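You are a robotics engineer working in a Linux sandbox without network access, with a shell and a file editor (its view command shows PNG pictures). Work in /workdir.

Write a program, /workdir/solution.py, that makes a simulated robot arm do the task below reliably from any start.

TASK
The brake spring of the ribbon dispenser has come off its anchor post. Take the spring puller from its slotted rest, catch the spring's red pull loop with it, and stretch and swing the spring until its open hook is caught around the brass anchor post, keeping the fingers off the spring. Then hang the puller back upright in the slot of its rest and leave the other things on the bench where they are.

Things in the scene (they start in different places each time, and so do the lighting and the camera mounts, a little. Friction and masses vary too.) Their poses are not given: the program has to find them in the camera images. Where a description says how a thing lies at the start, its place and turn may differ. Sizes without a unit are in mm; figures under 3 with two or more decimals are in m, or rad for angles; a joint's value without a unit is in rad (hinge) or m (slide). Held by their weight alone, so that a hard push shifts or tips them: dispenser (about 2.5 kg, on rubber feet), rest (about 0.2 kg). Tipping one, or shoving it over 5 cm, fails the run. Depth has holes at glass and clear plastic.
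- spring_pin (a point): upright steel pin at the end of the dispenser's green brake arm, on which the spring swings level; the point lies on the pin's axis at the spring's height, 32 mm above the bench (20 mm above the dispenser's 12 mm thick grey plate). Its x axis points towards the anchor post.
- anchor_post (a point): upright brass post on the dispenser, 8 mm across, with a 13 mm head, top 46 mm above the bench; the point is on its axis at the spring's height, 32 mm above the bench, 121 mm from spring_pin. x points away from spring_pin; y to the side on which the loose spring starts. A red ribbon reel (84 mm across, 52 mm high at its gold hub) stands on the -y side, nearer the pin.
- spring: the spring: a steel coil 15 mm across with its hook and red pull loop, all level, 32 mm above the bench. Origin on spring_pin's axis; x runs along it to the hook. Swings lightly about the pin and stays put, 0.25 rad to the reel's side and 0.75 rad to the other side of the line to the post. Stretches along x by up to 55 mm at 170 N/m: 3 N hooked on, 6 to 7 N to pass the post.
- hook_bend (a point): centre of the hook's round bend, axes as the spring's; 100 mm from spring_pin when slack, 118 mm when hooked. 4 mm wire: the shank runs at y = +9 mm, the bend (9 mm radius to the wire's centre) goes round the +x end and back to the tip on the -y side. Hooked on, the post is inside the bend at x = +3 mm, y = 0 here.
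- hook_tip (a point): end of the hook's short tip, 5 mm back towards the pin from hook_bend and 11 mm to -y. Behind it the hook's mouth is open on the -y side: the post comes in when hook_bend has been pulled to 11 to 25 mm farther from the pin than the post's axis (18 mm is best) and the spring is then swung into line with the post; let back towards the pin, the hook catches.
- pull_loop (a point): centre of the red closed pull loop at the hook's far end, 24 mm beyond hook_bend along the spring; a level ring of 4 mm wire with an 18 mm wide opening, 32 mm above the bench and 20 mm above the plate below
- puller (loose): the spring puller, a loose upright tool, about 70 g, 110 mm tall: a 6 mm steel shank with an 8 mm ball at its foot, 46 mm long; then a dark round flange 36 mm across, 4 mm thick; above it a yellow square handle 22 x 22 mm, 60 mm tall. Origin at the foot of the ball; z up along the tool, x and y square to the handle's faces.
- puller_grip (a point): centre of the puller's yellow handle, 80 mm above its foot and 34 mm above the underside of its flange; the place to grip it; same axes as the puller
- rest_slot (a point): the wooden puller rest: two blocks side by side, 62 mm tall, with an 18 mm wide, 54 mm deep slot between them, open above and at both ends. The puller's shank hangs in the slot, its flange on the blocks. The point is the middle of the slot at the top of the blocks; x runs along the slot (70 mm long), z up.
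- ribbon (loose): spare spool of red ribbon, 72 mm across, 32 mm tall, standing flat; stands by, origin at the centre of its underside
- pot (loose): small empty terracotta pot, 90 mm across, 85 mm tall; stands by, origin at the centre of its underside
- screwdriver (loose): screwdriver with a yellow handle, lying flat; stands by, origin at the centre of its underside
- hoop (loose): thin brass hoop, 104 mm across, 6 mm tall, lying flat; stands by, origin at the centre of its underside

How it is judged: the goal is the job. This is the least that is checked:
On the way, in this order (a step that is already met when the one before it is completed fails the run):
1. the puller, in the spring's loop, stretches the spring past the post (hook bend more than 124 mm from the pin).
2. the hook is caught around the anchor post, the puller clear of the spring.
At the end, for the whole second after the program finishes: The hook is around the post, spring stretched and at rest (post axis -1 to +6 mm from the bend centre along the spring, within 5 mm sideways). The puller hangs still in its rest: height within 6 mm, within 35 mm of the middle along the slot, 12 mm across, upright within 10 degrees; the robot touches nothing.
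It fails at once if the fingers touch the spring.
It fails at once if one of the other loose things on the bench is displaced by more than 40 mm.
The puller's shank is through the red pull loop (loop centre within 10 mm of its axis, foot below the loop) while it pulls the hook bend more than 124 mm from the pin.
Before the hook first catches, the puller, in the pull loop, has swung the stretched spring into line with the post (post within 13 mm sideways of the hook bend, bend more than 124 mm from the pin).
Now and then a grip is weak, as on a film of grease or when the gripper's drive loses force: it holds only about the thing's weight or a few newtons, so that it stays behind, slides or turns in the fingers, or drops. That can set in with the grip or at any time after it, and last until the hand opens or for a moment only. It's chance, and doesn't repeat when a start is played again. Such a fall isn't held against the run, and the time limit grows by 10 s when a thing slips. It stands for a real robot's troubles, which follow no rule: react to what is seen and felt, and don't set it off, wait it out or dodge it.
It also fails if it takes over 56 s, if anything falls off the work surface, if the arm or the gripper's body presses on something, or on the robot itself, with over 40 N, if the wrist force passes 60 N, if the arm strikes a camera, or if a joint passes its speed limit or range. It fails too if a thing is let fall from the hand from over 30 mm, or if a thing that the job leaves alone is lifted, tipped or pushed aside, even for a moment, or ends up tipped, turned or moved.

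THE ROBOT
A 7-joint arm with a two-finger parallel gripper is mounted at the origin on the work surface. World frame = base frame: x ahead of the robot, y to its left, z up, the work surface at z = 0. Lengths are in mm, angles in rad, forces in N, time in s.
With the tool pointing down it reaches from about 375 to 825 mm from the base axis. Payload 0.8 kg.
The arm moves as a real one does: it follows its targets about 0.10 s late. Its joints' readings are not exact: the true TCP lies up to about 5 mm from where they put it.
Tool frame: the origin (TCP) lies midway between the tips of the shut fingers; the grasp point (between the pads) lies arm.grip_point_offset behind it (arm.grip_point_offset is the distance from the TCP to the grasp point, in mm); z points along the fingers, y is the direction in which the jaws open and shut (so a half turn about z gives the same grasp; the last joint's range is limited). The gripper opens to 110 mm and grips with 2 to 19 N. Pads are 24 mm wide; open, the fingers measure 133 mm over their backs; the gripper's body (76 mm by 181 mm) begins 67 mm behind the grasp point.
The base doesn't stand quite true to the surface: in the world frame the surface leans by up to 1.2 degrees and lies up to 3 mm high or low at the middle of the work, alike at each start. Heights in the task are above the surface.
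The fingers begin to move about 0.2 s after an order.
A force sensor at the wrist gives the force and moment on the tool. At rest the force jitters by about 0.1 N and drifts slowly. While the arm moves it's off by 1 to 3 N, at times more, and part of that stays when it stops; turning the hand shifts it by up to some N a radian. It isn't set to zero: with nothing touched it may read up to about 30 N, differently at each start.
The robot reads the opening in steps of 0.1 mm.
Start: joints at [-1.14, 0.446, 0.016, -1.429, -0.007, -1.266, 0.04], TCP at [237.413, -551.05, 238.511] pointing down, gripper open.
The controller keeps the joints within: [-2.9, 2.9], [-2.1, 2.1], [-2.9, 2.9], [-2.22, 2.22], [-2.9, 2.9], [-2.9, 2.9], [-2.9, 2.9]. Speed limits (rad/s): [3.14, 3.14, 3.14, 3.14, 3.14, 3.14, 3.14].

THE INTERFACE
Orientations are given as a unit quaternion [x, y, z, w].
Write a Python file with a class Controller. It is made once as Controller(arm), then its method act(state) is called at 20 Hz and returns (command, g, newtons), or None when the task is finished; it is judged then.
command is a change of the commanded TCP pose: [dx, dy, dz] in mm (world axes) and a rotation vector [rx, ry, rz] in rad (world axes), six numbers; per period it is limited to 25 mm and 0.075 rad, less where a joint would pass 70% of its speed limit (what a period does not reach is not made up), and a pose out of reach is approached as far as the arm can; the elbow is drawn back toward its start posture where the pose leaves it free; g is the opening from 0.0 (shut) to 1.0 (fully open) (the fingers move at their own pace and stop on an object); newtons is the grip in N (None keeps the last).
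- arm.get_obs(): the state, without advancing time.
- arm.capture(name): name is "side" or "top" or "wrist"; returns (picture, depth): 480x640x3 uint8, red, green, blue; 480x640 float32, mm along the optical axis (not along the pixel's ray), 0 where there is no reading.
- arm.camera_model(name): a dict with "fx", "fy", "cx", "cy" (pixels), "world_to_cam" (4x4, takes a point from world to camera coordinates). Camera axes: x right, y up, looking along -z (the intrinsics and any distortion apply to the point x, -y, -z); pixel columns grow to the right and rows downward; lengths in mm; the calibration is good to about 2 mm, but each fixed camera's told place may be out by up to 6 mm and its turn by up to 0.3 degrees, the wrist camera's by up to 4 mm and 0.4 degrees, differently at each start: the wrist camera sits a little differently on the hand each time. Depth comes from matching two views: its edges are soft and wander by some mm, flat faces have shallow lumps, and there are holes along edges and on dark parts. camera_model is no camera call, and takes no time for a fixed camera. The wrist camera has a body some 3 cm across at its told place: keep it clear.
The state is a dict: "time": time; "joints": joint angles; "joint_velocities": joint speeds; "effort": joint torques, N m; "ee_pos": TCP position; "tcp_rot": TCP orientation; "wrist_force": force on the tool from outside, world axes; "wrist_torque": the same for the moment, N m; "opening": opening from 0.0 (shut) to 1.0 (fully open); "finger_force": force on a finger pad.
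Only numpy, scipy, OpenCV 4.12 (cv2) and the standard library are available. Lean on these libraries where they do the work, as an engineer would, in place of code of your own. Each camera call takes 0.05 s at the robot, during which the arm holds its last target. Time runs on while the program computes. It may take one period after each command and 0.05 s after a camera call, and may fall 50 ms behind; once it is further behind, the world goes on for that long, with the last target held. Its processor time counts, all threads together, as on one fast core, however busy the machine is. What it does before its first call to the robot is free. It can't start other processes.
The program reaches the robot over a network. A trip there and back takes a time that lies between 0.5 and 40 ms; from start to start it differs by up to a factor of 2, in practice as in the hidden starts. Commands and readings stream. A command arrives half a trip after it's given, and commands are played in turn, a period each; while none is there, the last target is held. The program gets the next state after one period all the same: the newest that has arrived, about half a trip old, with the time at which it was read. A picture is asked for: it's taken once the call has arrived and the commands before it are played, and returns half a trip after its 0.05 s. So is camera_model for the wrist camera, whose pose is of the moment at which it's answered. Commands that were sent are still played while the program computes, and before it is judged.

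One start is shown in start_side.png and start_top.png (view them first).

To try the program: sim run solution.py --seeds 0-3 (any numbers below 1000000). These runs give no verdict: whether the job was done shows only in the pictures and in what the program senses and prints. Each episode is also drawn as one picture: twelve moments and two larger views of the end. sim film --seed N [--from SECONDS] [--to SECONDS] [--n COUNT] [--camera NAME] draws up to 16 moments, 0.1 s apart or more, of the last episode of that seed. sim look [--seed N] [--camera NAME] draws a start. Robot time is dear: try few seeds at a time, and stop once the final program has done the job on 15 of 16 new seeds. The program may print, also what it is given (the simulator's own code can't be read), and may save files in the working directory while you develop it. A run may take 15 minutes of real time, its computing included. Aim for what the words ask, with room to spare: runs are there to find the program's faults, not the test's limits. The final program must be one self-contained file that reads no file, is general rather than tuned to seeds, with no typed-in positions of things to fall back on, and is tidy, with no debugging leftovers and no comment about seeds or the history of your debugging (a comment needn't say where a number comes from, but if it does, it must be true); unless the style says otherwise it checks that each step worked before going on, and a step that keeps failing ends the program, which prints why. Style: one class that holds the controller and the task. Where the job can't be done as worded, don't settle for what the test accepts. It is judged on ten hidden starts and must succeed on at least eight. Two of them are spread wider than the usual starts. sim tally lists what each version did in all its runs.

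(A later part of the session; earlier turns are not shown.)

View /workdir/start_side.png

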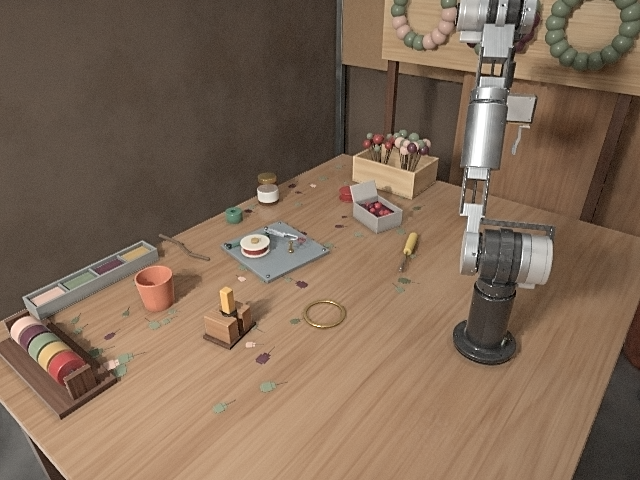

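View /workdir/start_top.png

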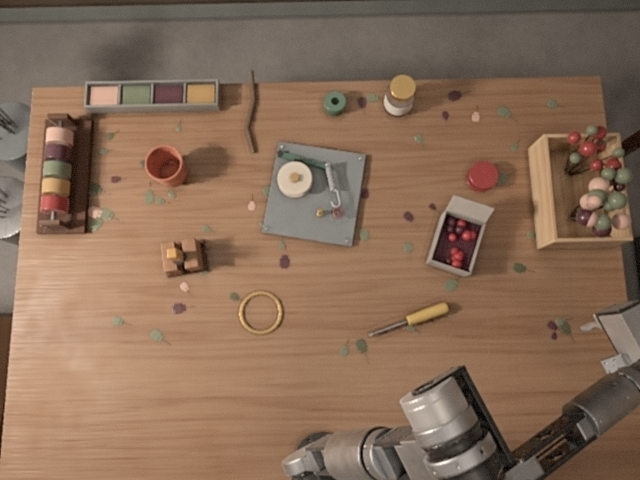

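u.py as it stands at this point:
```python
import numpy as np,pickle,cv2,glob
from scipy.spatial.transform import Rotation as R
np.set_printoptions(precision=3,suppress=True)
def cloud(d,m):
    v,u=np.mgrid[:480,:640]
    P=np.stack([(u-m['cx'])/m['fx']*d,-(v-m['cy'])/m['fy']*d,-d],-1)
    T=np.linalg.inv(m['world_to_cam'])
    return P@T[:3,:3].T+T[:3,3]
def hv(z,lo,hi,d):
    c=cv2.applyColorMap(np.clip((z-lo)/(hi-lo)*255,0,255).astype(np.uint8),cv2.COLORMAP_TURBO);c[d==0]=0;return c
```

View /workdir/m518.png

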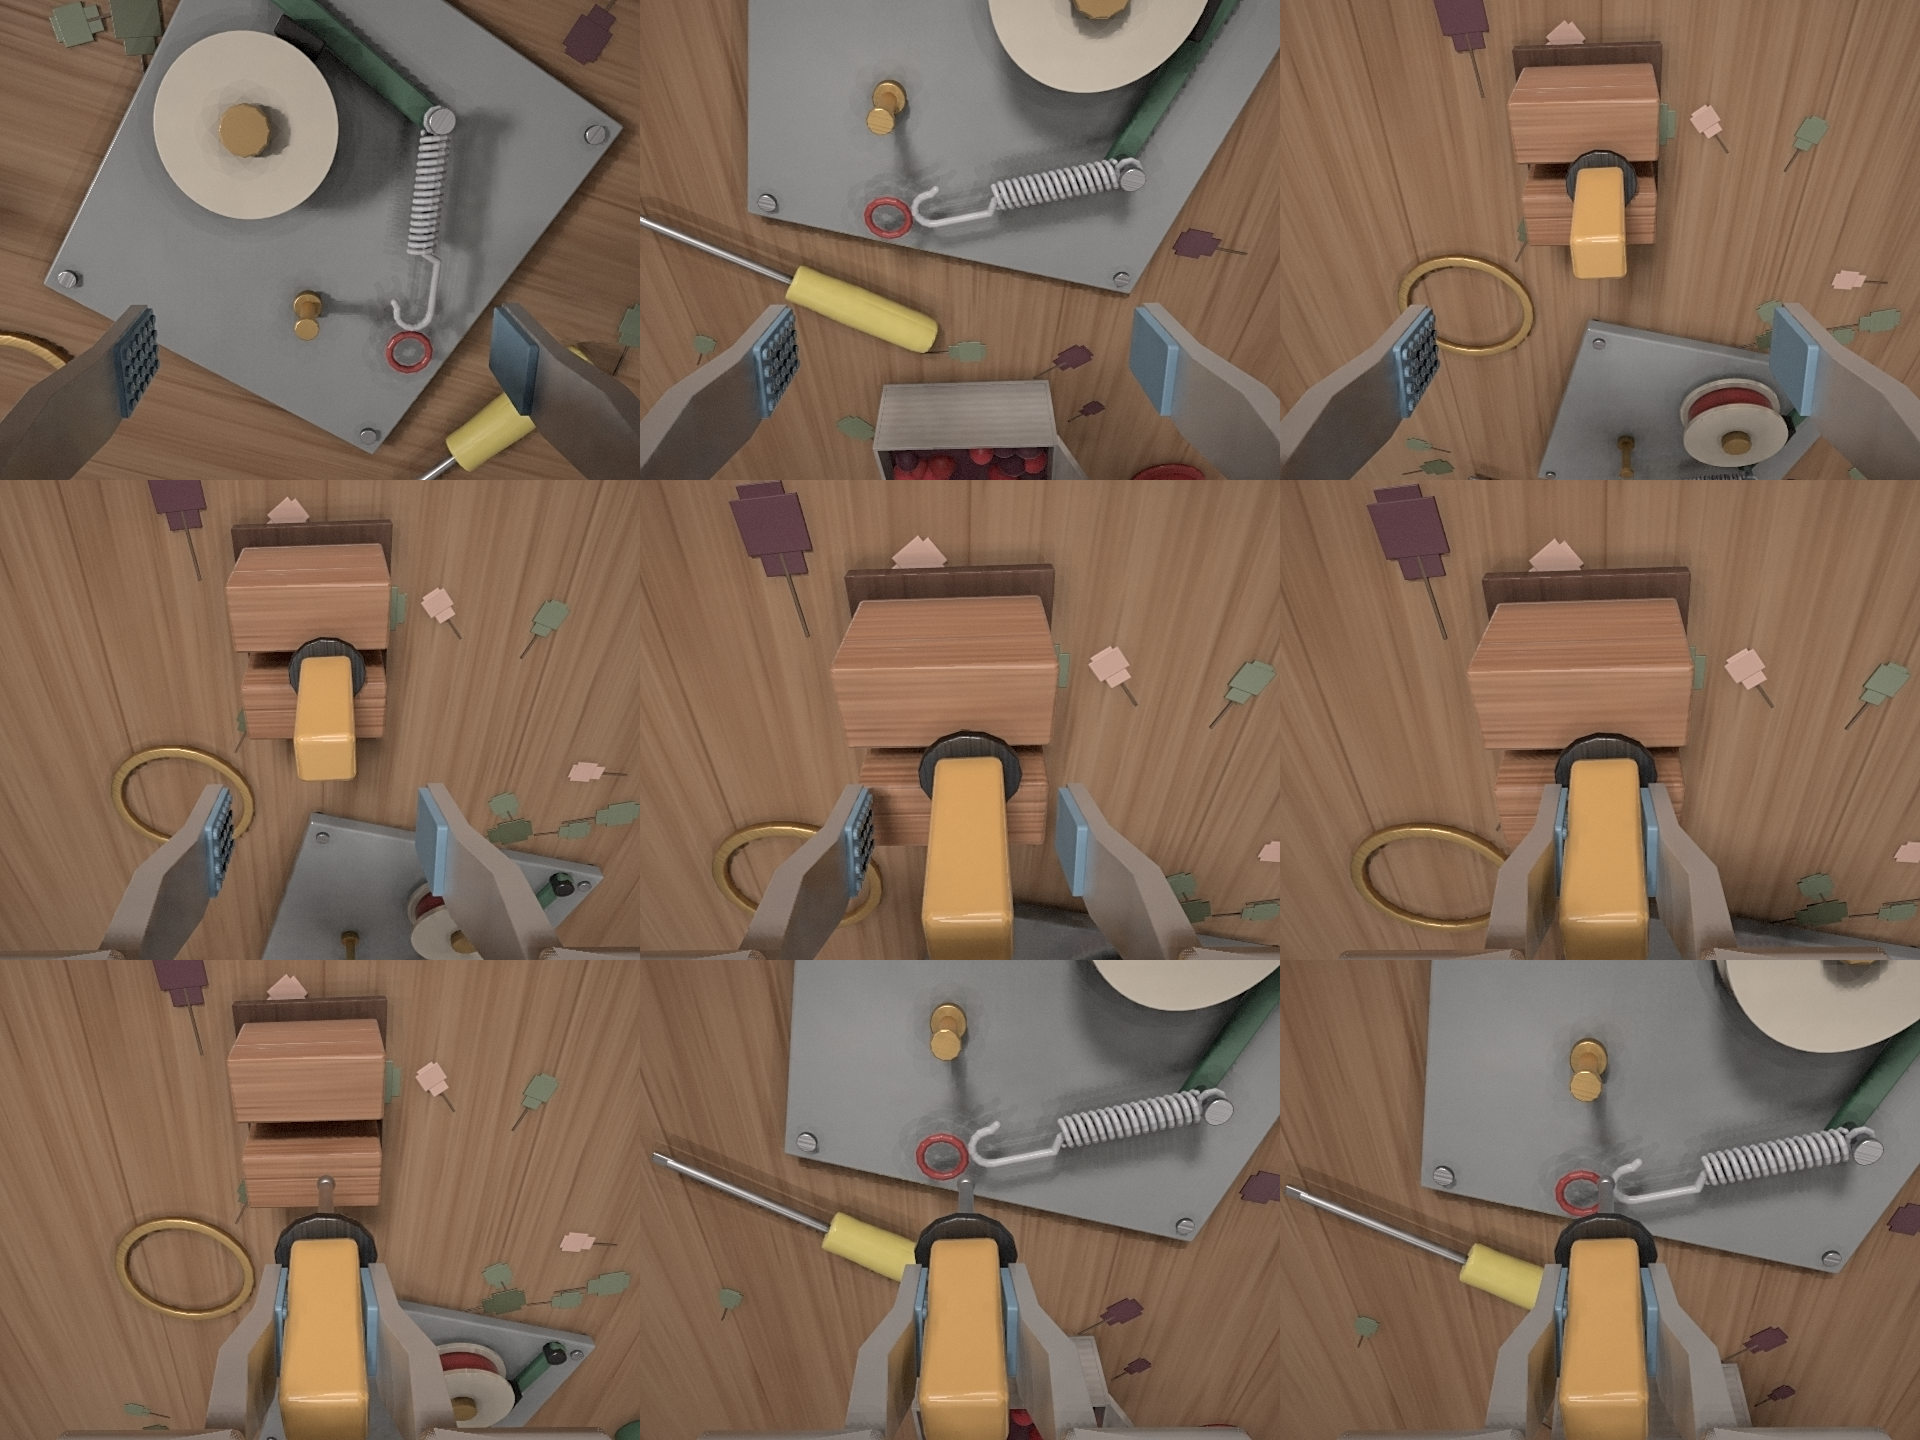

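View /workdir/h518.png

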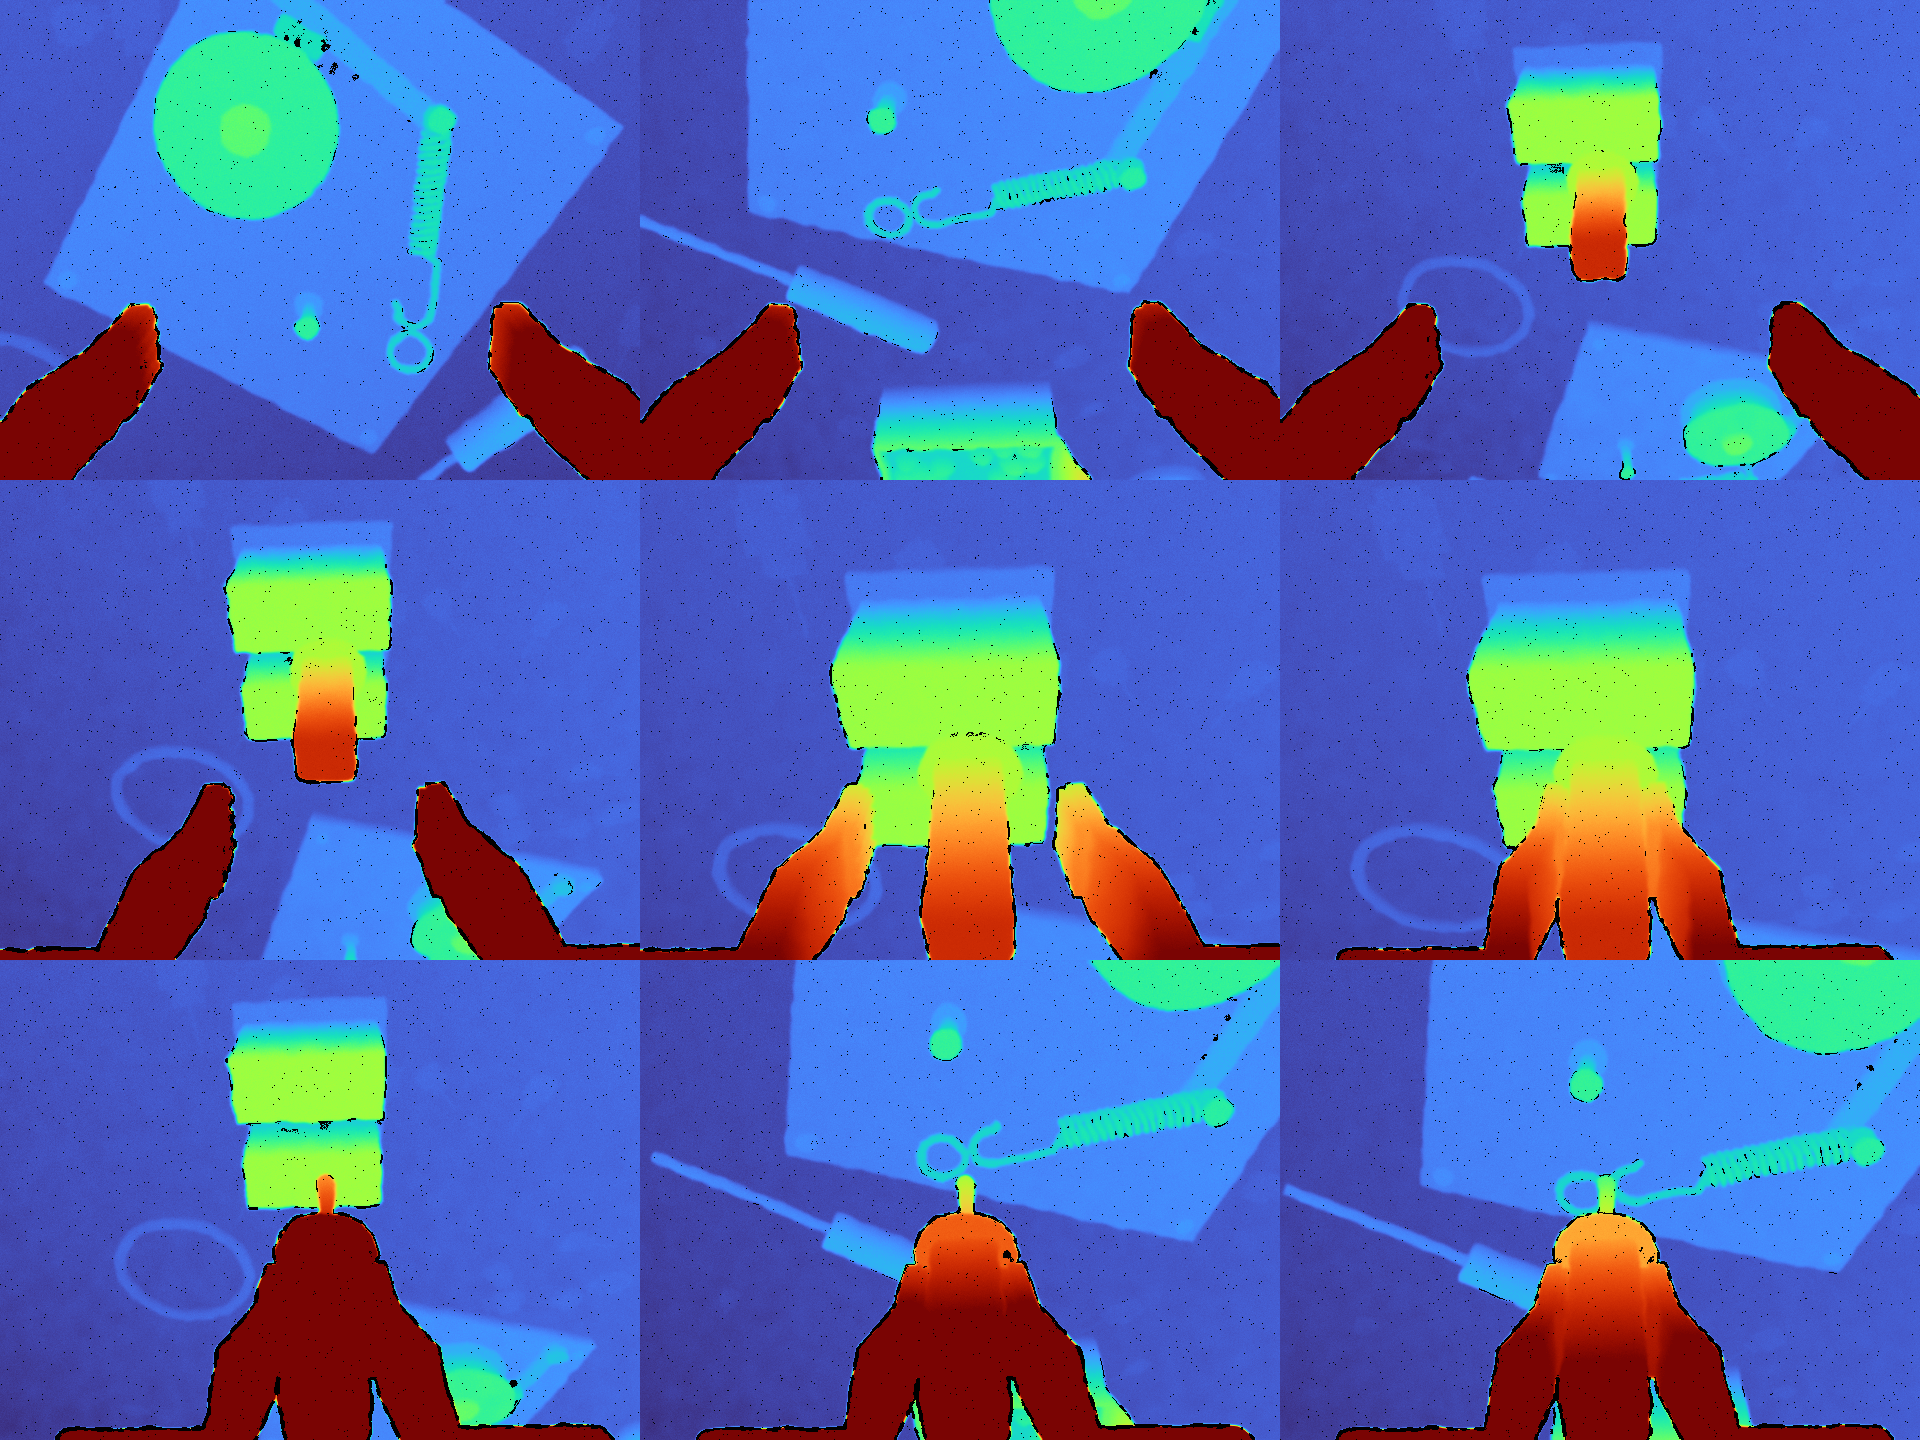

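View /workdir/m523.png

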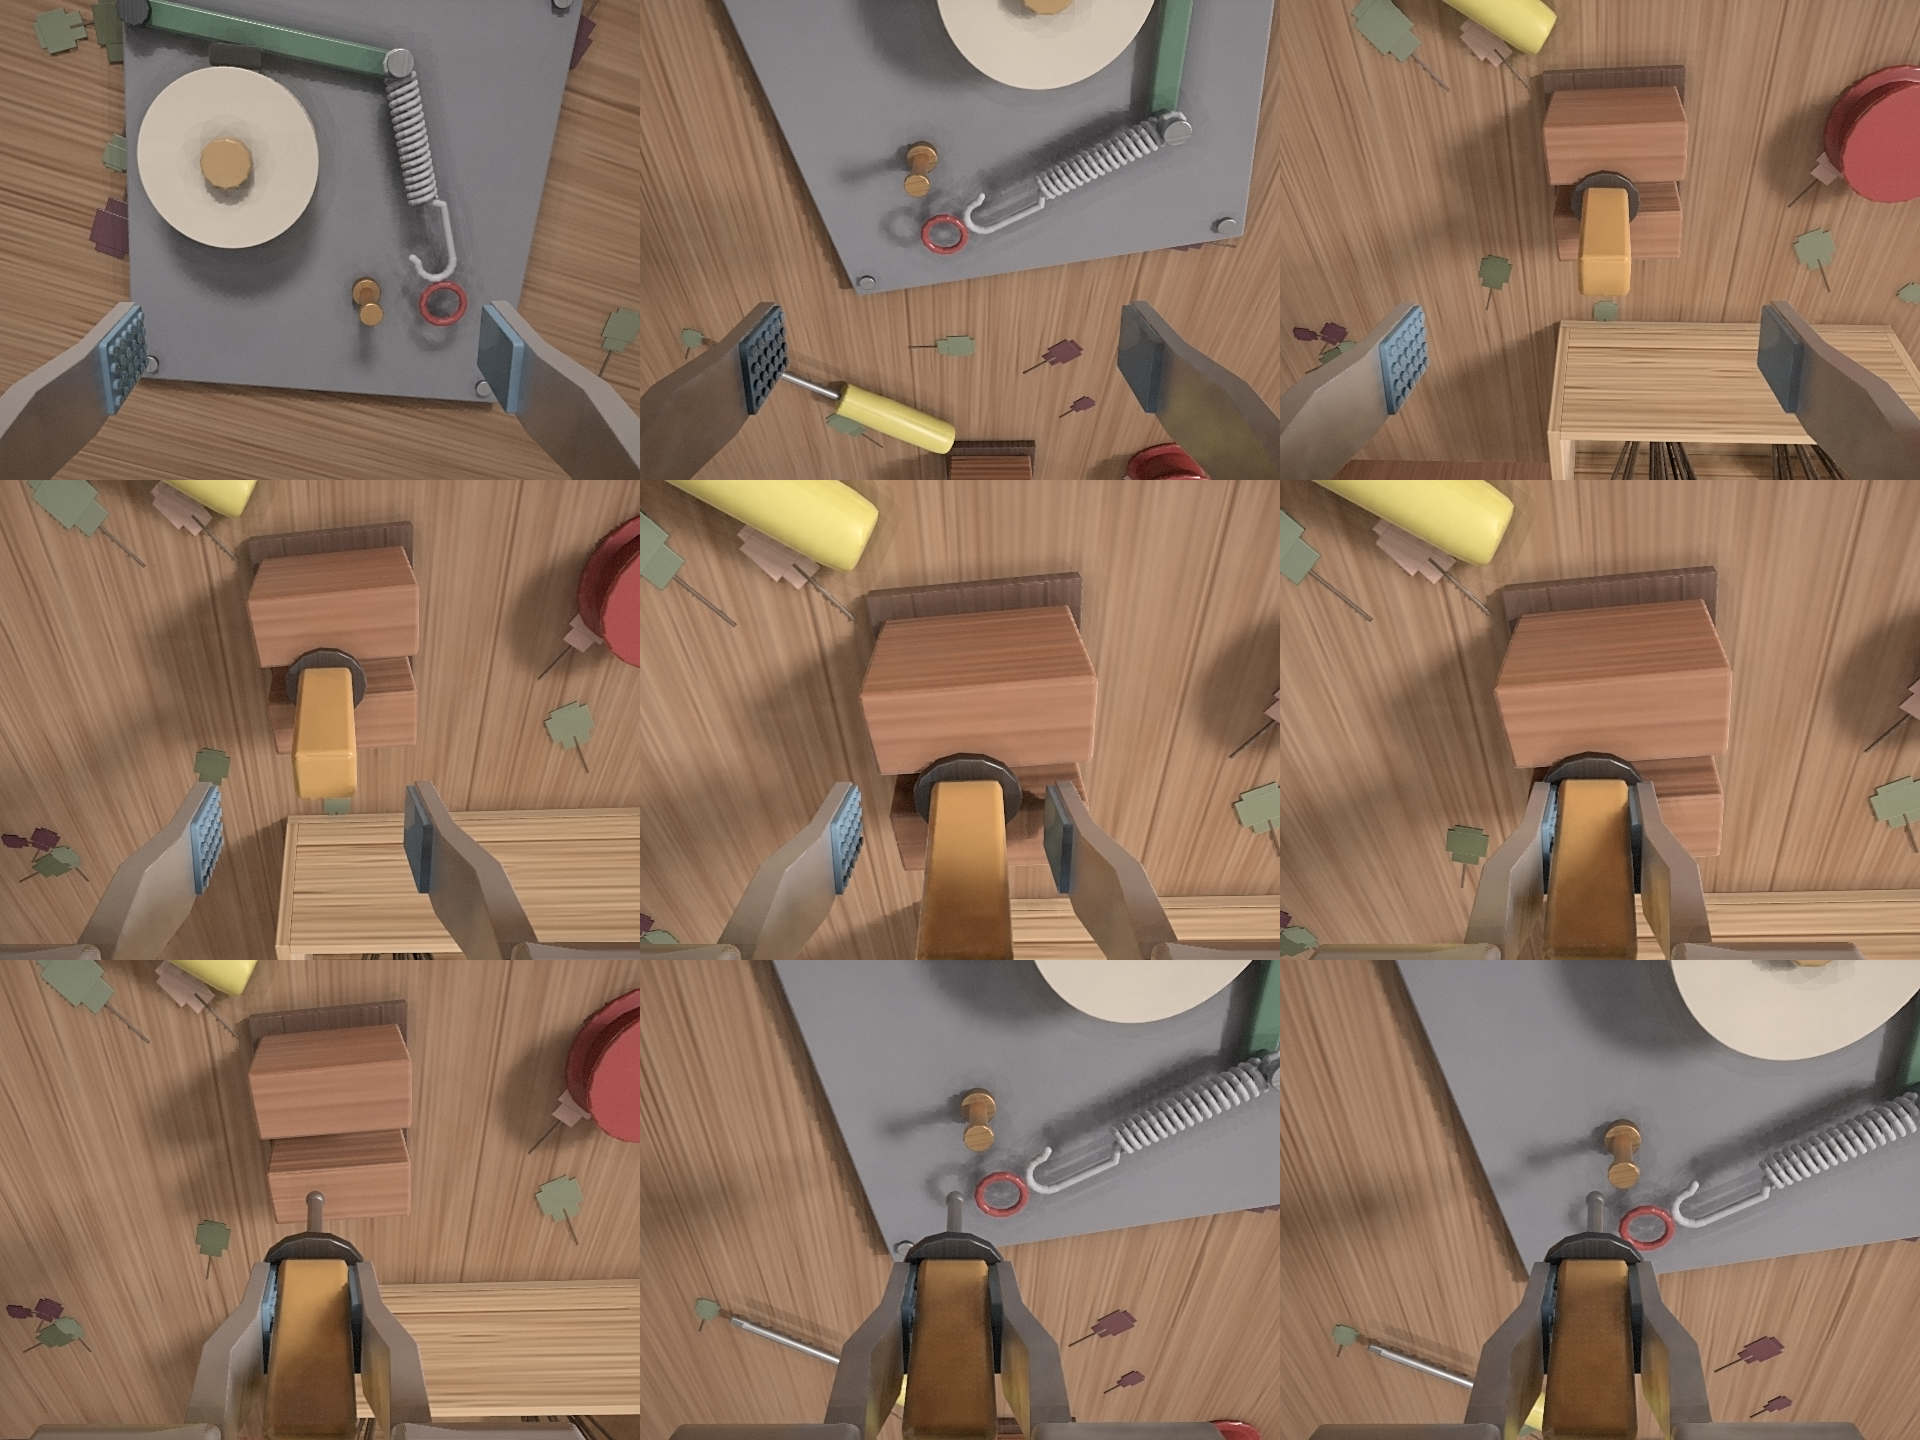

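```bash
cd /workdir; cat > a1.py <<'E'
from u import *
from scipy import ndimage as ndi
def big(m):
    l,n=ndi.label(m);return l==1+np.argmax(np.bincount(l.ravel())[1:])
def plane(Q):
    k=np.ones(len(Q),bool)
    for t in(4,2,1,1):
        c=np.linalg.lstsq(np.c_[Q[k,:2],np.ones(k.sum())],Q[k,2],rcond=None)[0];r=Q[:,:2]@c[:2]+c[2]-Q[:,2];k=abs(r)<t
    return c,r[k].std(),k.mean()
pan=[]
for t in (518,523):
  L,log=pickle.load(open(f'd/e{t}.pkl','rb'))
  for n,im,d,m,st in L[1:]:
    P=cloud(d,m);Rt=R.from_quat(st['tcp_rot']);Pt=Rt.inv().apply(P.reshape(-1,3)-st['ee_pos']).reshape(P.shape)
    z=P[...,2][d>0];h,e=np.histogram(z,np.arange(-30,30,1.));z0=e[h.argmax()]
    Q=P[(d>0)&(abs(P[...,2]-z0)<5)][::5];c,s,f=plane(Q)
    print(t,n,'plane',c*[1e3,1e3,1],round(s,2),'ctr',Q.mean(0))
    H=P[...,2]-P[...,:2]@c[:2]-c[2]
    if n in('rest','rest2','pre'):
        hsv=cv2.cvtColor(im,cv2.COLOR_RGB2HSV)
        T=P[big((d>0)&(H>123)&(H<135)&(abs(Pt[...,1])<20))];T=T[abs(T[:,2]-np.median(T[:,2]))<1.5]
        print('   top',cv2.minAreaRect(T[:,:2].astype('f4')),np.median(T[:,2]),np.median(T[:,2]-T[:,:2]@c[:2]-c[2]),'blocks',np.median(H[(d>0)&(abs(H-62)<3)]))
    if n in('disp','pre','lift'):
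        Q=Pt[(d>0)&(Pt[...,2]<90)&(abs(Pt[...,1])<80)&((Pt[...,2]<10)|(n!='disp'))]
        for a in (0,1):
            I=np.zeros((720,640,3),np.uint8)
            u=(Q[:,a]*4+320).astype(int);v=(Q[:,2]*4+320).astype(int);k=(u>=0)&(u<640)&(v>=0)&(v<720)
            I[v[k],u[k]]=255;I[320]=I[:,320]=(0,0,255);pan.append(I[:,80:560] if a==0 else I)
cv2.imwrite('m.png',np.vstack([np.hstack([pan[i] for i in (0,1,2,4)]),np.hstack([pan[i+6] for i in (0,1,2,4)])]))
E
python3 a1.py
```

View /workdir/m.png

```text
518 disp0 plane [16.328 10.555  8.379] 0.5 ctr [506.95  -30.538  16.384]
518 disp plane [14.874  3.366  9.967] 0.5 ctr [501.244 -60.044  17.29 ]
518 rest plane [15.981  7.553 -2.477] 0.5 ctr [456.485 234.705   6.773]
   top ((436.0963134765625, 278.3110656738281), (21.62328338623047, 19.885196685791016), 89.83853912353516) 132.6595043285805 126.06676314059096 blocks 62.03063098529629
518 rest2 plane [15.873  7.145 -2.521] 0.5 ctr [444.368 225.061   6.311]
   top ((435.65753173828125, 278.1785888671875), (20.3992862701416, 20.81416893005371), 2.0856118202209473) 132.3799329975429 125.98036465354983 blocks 62.06827643869098
518 pre plane [16.013  7.402 -2.709] 0.48 ctr [434.92  262.802   6.371]
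   top ((436.09967041015625, 279.9274597167969), (20.425752639770508, 19.87140464782715), 3.224587917327881) 132.29307036064785 125.95569450521339 blocks 62.0593013730347
518 grip plane [16.639  8.199 -2.927] 0.48 ctr [437.365 258.366   6.646]
518 lift plane [16.497  7.835 -2.37 ] 0.5 ctr [459.192 229.862   7.19 ]
518 over plane [14.99   4.64  -2.794] 0.48 ctr [ 393.873 -184.08     2.276]
518 over2 plane [15.775  4.201  9.618] 0.49 ctr [488.081 -57.101  17.153]
523 disp0 plane [17.059  6.707  7.574] 0.5 ctr [524.996 -43.156  16.23 ]
523 disp plane [18.351  3.212 -4.706] 0.49 ctr [ 424.35  -193.58     2.492]
523 rest plane [15.924  0.088 -5.415] 0.5 ctr [ 479.265 -442.584    2.203]
   top ((521.5958862304688, -396.8505859375), (21.247085571289062, 19.4653263092041), 88.49146270751953) 128.71862951665378 125.863841865449 blocks 61.999628250409344
523 rest2 plane [16.025 -0.085 -5.449] 0.5 ctr [ 479.346 -446.205    2.306]
   top ((521.8071899414062, -396.26513671875), (21.88608741760254, 20.35078239440918), 87.62483978271484) 128.79221630143633 125.84602736867166 blocks 61.989305316267604
523 pre plane [15.694 -0.041 -5.837] 0.48 ctr [ 514.621 -405.783    2.339]
   top ((522.105712890625, -386.9786376953125), (5.438098430633545, 20.9658260345459), 85.7096176147461) 126.37900559635634 124.0055888146068 blocks 61.97785527591924
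523 grip plane [16.199 -0.521 -5.999] 0.48 ctr [ 514.301 -410.748    2.649]
523 lift plane [15.131  0.416 -4.994] 0.49 ctr [ 452.095 -451.729    1.685]
523 over plane [18.739  4.071 -4.72 ] 0.48 ctr [ 388.206 -165.545    1.906]
523 over2 plane [18.244  3.947 -4.732] 0.47 ctr [ 396.149 -150.742    1.921]
```

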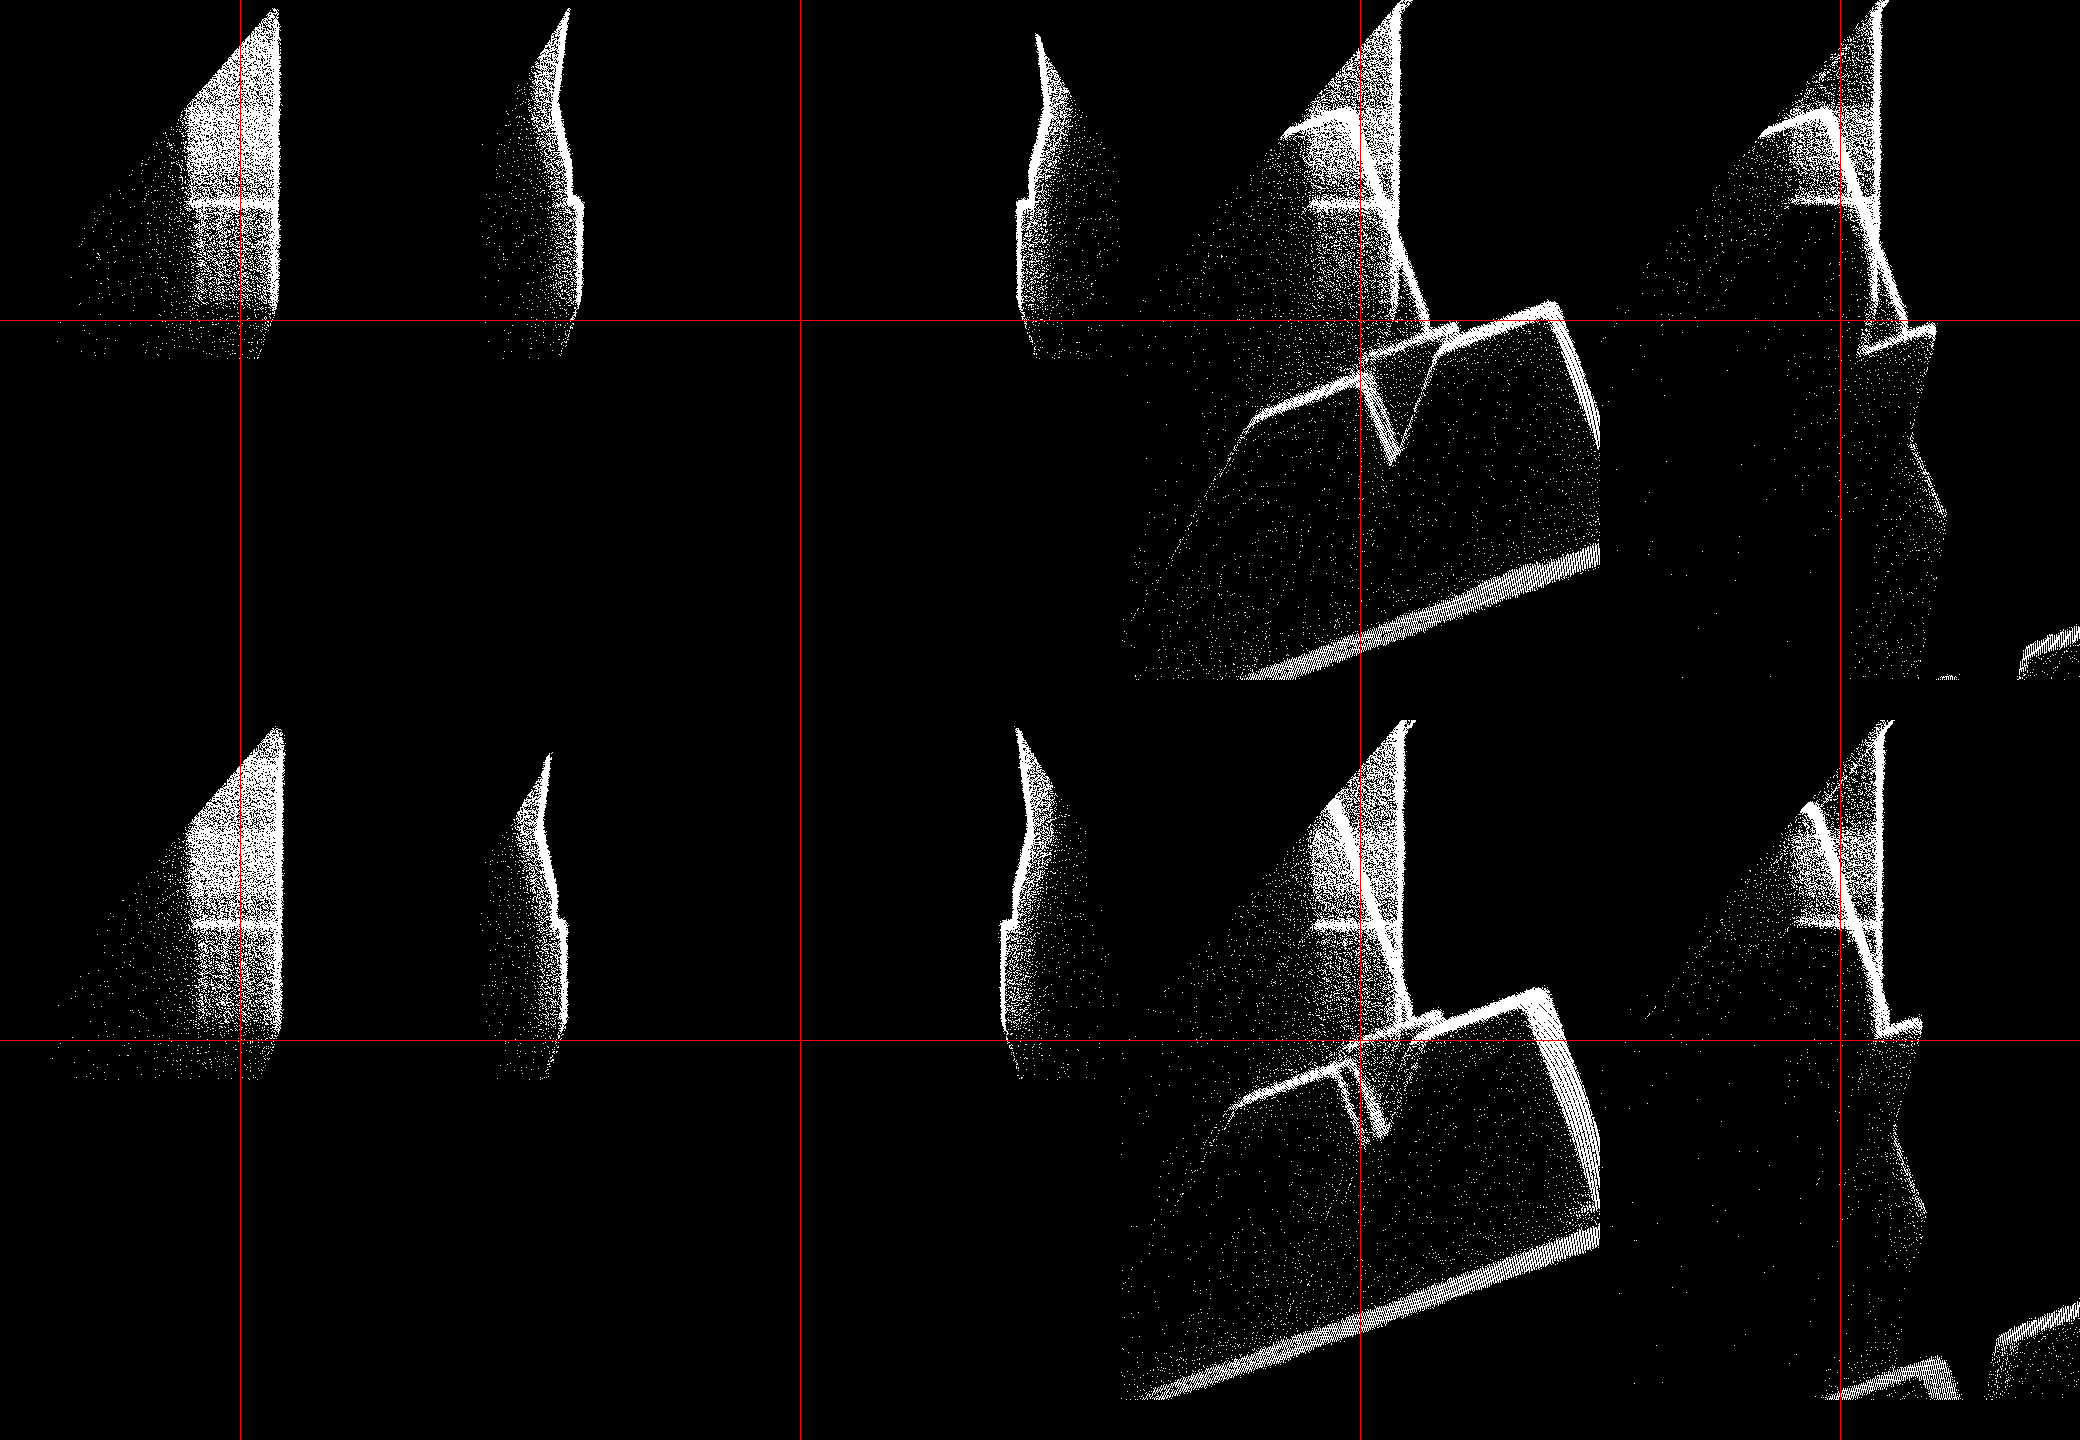

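```bash
cd /workdir; cat > a2.py <<'E'
from u import *
from scipy import ndimage as ndi
def plane(Q):
    k=np.ones(len(Q),bool)
    for t in(4,2,1,1):
        c=np.linalg.lstsq(np.c_[Q[k,:2],np.ones(k.sum())],Q[k,2],rcond=None)[0];r=Q[:,:2]@c[:2]+c[2]-Q[:,2];k=abs(r)<t
    return c
pan=[]
for t in (518,523):
  L,log=pickle.load(open(f'd/e{t}.pkl','rb'))
  for n,im,d,m,st in L[1:]:
    P=cloud(d,m);hsv=cv2.cvtColor(im,cv2.COLOR_RGB2HSV)
    if n in('disp0','disp','over','over2'):
        c=plane(P[(d>0)&(abs(P[...,2]-16)<5)&(hsv[...,1]<50)][::5]);H=P[...,2]-P[...,:2]@c[:2]-c[2]
        l,k=ndi.label(ndi.binary_opening((d>0)&(H>28.5)&(H<38),iterations=2))
        for i in range(1,k+1):
            Q=P[l==i]
            if len(Q)>30:print(t,n,len(Q),np.median(Q,0),np.median(H[l==i]).round(1),np.round(cv2.minAreaRect(Q[:,:2].astype('f4'))[1],1),np.median(hsv[l==i],0))
        f=im.astype(float);red=(f[...,0]>1.7*f[...,1])&(H>10)&(H<26)
        print('  red',red.sum(),np.percentile(H[red],[10,50,90]),np.median(im[red],0),P[red].mean(0))
        if n!='over':pan.append(np.vstack([hv(H,15,38,d),(im[...,::-1]*(0.4+0.6*(f[...,0]>1.7*f[...,1])[...,None])).astype('u1')]))
    if n in ('rest','lift'):
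        print(n,[ (im[v,320],hsv[v,320]) for v in (210,260,330,400)])
cv2.imwrite('m.png',np.vstack([np.hstack(pan[:3]),np.hstack(pan[3:])]))
E
python3 a2.py
```

View /workdir/m.png

```text
518 disp0 24375 [548.789  28.419  49.592] 32.0 [83.3 83.3] [ 17.  38. 177.]
518 disp0 389 [575.971 -56.634  46.977] 29.8 [10.   9.8] [  6.   9. 139.]
518 disp0 370 [459.474 -27.246  49.108] 33.5 [11.8 12.1] [ 18. 121. 149.]
  red 667 [15.528 20.59  22.09 ] [118.  62.  59.] [459.732 -83.393  34.676]
518 disp 13845 [548.512   6.883  50.155] 32.0 [82.8 37. ] [ 17.  38. 186.]
518 disp 518 [461.868 -27.406  50.271] 33.5 [11.1 12.3] [ 18. 116. 180.]
518 disp 271 [578.077 -57.345  48.028] 29.6 [ 9.3 10.6] [  6.   9. 146.]
518 disp 2124 [ 498.658 -262.671   49.787] 33.2 [131.9  10.4] [ 13.  39. 131.]
518 disp 1299 [ 539.148 -300.932   49.37 ] 32.4 [59.  40.7] [175. 121.  61.]
518 disp 196 [ 512.145 -296.586   47.165] 30.6 [17.2 14. ] [178.  154.  116.5]
518 disp 46 [ 438.913 -299.467   49.354] 33.9 [ 1.4 19.9] [ 8. 62. 53.]
518 disp 838 [ 464.568 -316.627   47.174] 31.3 [48.2 25.5] [173. 158.  97.]
518 disp 52 [ 440.516 -315.606   48.732] 33.3 [ 0.8 26.8] [ 5. 68. 48.]
  red 2138 [19.245 22.701 24.81 ] [55. 28. 32.] [ 484.451 -241.449   38.613]
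rest [(array([214, 162, 100], dtype=uint8), array([ 16, 136, 214], dtype=uint8)), (array([205, 160, 103], dtype=uint8), array([ 17, 127, 205], dtype=uint8)), (array([132, 130, 127], dtype=uint8), array([ 18,  10, 132], dtype=uint8)), (array([107, 105, 104], dtype=uint8), array([ 10,   7, 107], dtype=uint8))]
lift [(array([167, 125,  99], dtype=uint8), array([ 11, 104, 167], dtype=uint8)), (array([91, 82, 77], dtype=uint8), array([11, 39, 91], dtype=uint8)), (array([211, 160,  97], dtype=uint8), array([ 17, 138, 211], dtype=uint8)), (array([213, 162,  99], dtype=uint8), array([ 17, 136, 213], dtype=uint8))]
518 over 6358 [549.298  -3.476  49.992] 31.8 [66.  18.1] [ 17.  39. 177.]
518 over 716 [461.934 -27.415  50.163] 33.5 [12.5 11.7] [ 18. 120. 175.]
518 over 477 [578.69  -57.674  48.29 ] 30.0 [10.2 11.5] [  6.   8. 157.]
518 over 188 [ 559.442 -258.504   50.53 ] 33.5 [ 6.  22.3] [ 13.  36. 129.]
518 over 38 [ 563.522 -280.442   51.344] 34.3 [ 3.2 14.3] [ 8.  57.5 56.5]
518 over 139 [ 512.166 -296.213   47.21 ] 31.1 [ 9.1 21.5] [179. 163. 107.]
  red 1074 [17.338 21.112 23.414] [127.  64.  62.] [ 470.434 -137.84    36.919]
518 over2 14390 [546.158   3.943  50.174] 31.9 [70.1 32.8] [ 17.  39. 177.]
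518 over2 743 [462.158 -27.045  50.362] 33.6 [12.4 11.6] [ 18. 121. 172.]
518 over2 494 [579.048 -57.086  48.243] 29.7 [10.2 11.7] [  6.   8. 155.]
518 over2 71 [ 560.284 -257.397   48.781] 31.4 [ 3.9 20.6] [12. 46. 93.]
518 over2 262 [ 507.462 -261.279   50.132] 33.6 [13.7 11.3] [13. 57. 83.]
518 over2 86 [ 439.129 -266.776   49.424] 34.0 [19.8  3.2] [13. 50. 97.]
  red 630 [15.764 20.646 22.064] [132.  66.  64.] [455.341 -86.072  36.167]
523 disp0 497 [598.914 -35.137  47.563] 30.0 [10.7 11. ] [  8.   7. 135.]
523 disp0 23086 [537.541  27.523  49.007] 32.1 [83.2 84.3] [ 16.  37. 197.]
523 disp0 416 [481.848 -60.888  48.925] 33.5 [13.3 11.7] [ 15. 118. 152.]
  red 589 [15.857 20.789 22.031] [136.  75.  74.] [492.647 -98.956  35.101]
523 disp 13253 [533.878   2.39   49.719] 32.2 [81.8 35.5] [ 16.  37. 208.]
523 disp 431 [597.577 -39.074  48.741] 30.1 [11.  11.2] [  8.   6. 141.]
523 disp 413 [480.714 -64.574  50.098] 33.8 [12.1 12.6] [ 15. 115. 159.]
  red 875 [12.009 19.323 21.77 ] [136.  71.  68.] [ 564.555 -198.153   35.643]
rest [(array([190, 141,  88], dtype=uint8), array([ 16, 137, 190], dtype=uint8)), (array([211, 161, 101], dtype=uint8), array([ 16, 133, 211], dtype=uint8)), (array([173, 141, 108], dtype=uint8), array([ 15,  96, 173], dtype=uint8)), (array([160, 122,  88], dtype=uint8), array([ 14, 115, 160], dtype=uint8))]
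lift [(array([176, 132, 107], dtype=uint8), array([ 11, 100, 176], dtype=uint8)), (array([120,  95,  81], dtype=uint8), array([ 11,  83, 120], dtype=uint8)), (array([198, 148,  91], dtype=uint8), array([ 16, 138, 198], dtype=uint8)), (array([105,  68,  38], dtype=uint8), array([ 13, 163, 105], dtype=uint8))]
523 over 9234 [534.466  -5.637  49.832] 32.2 [71.9 21.6] [ 16.  37. 212.]
523 over 82 [594.881 -39.734  48.593] 29.9 [2.8 7.3] [  8.   6. 154.]
523 over 606 [480.943 -64.187  50.097] 33.7 [11.  14.8] [ 15. 113. 154.]
  red 679 [16.923 21.008 22.175] [149.  82.  81.] [ 494.392 -105.249   36.779]
523 over2 18454 [533.955   1.154  49.587] 32.1 [78.1 32.5] [ 15.  37. 213.]
523 over2 667 [480.761 -64.322  49.912] 33.7 [12.8 14.3] [ 15. 115. 149.]
523 over2 100 [469.958 -74.01   51.635] 35.7 [5.9 7.1] [ 8. 14. 95.]
  red 709 [16.492 21.22  22.445] [148.  80.  78.] [ 492.808 -101.807   36.608]
```

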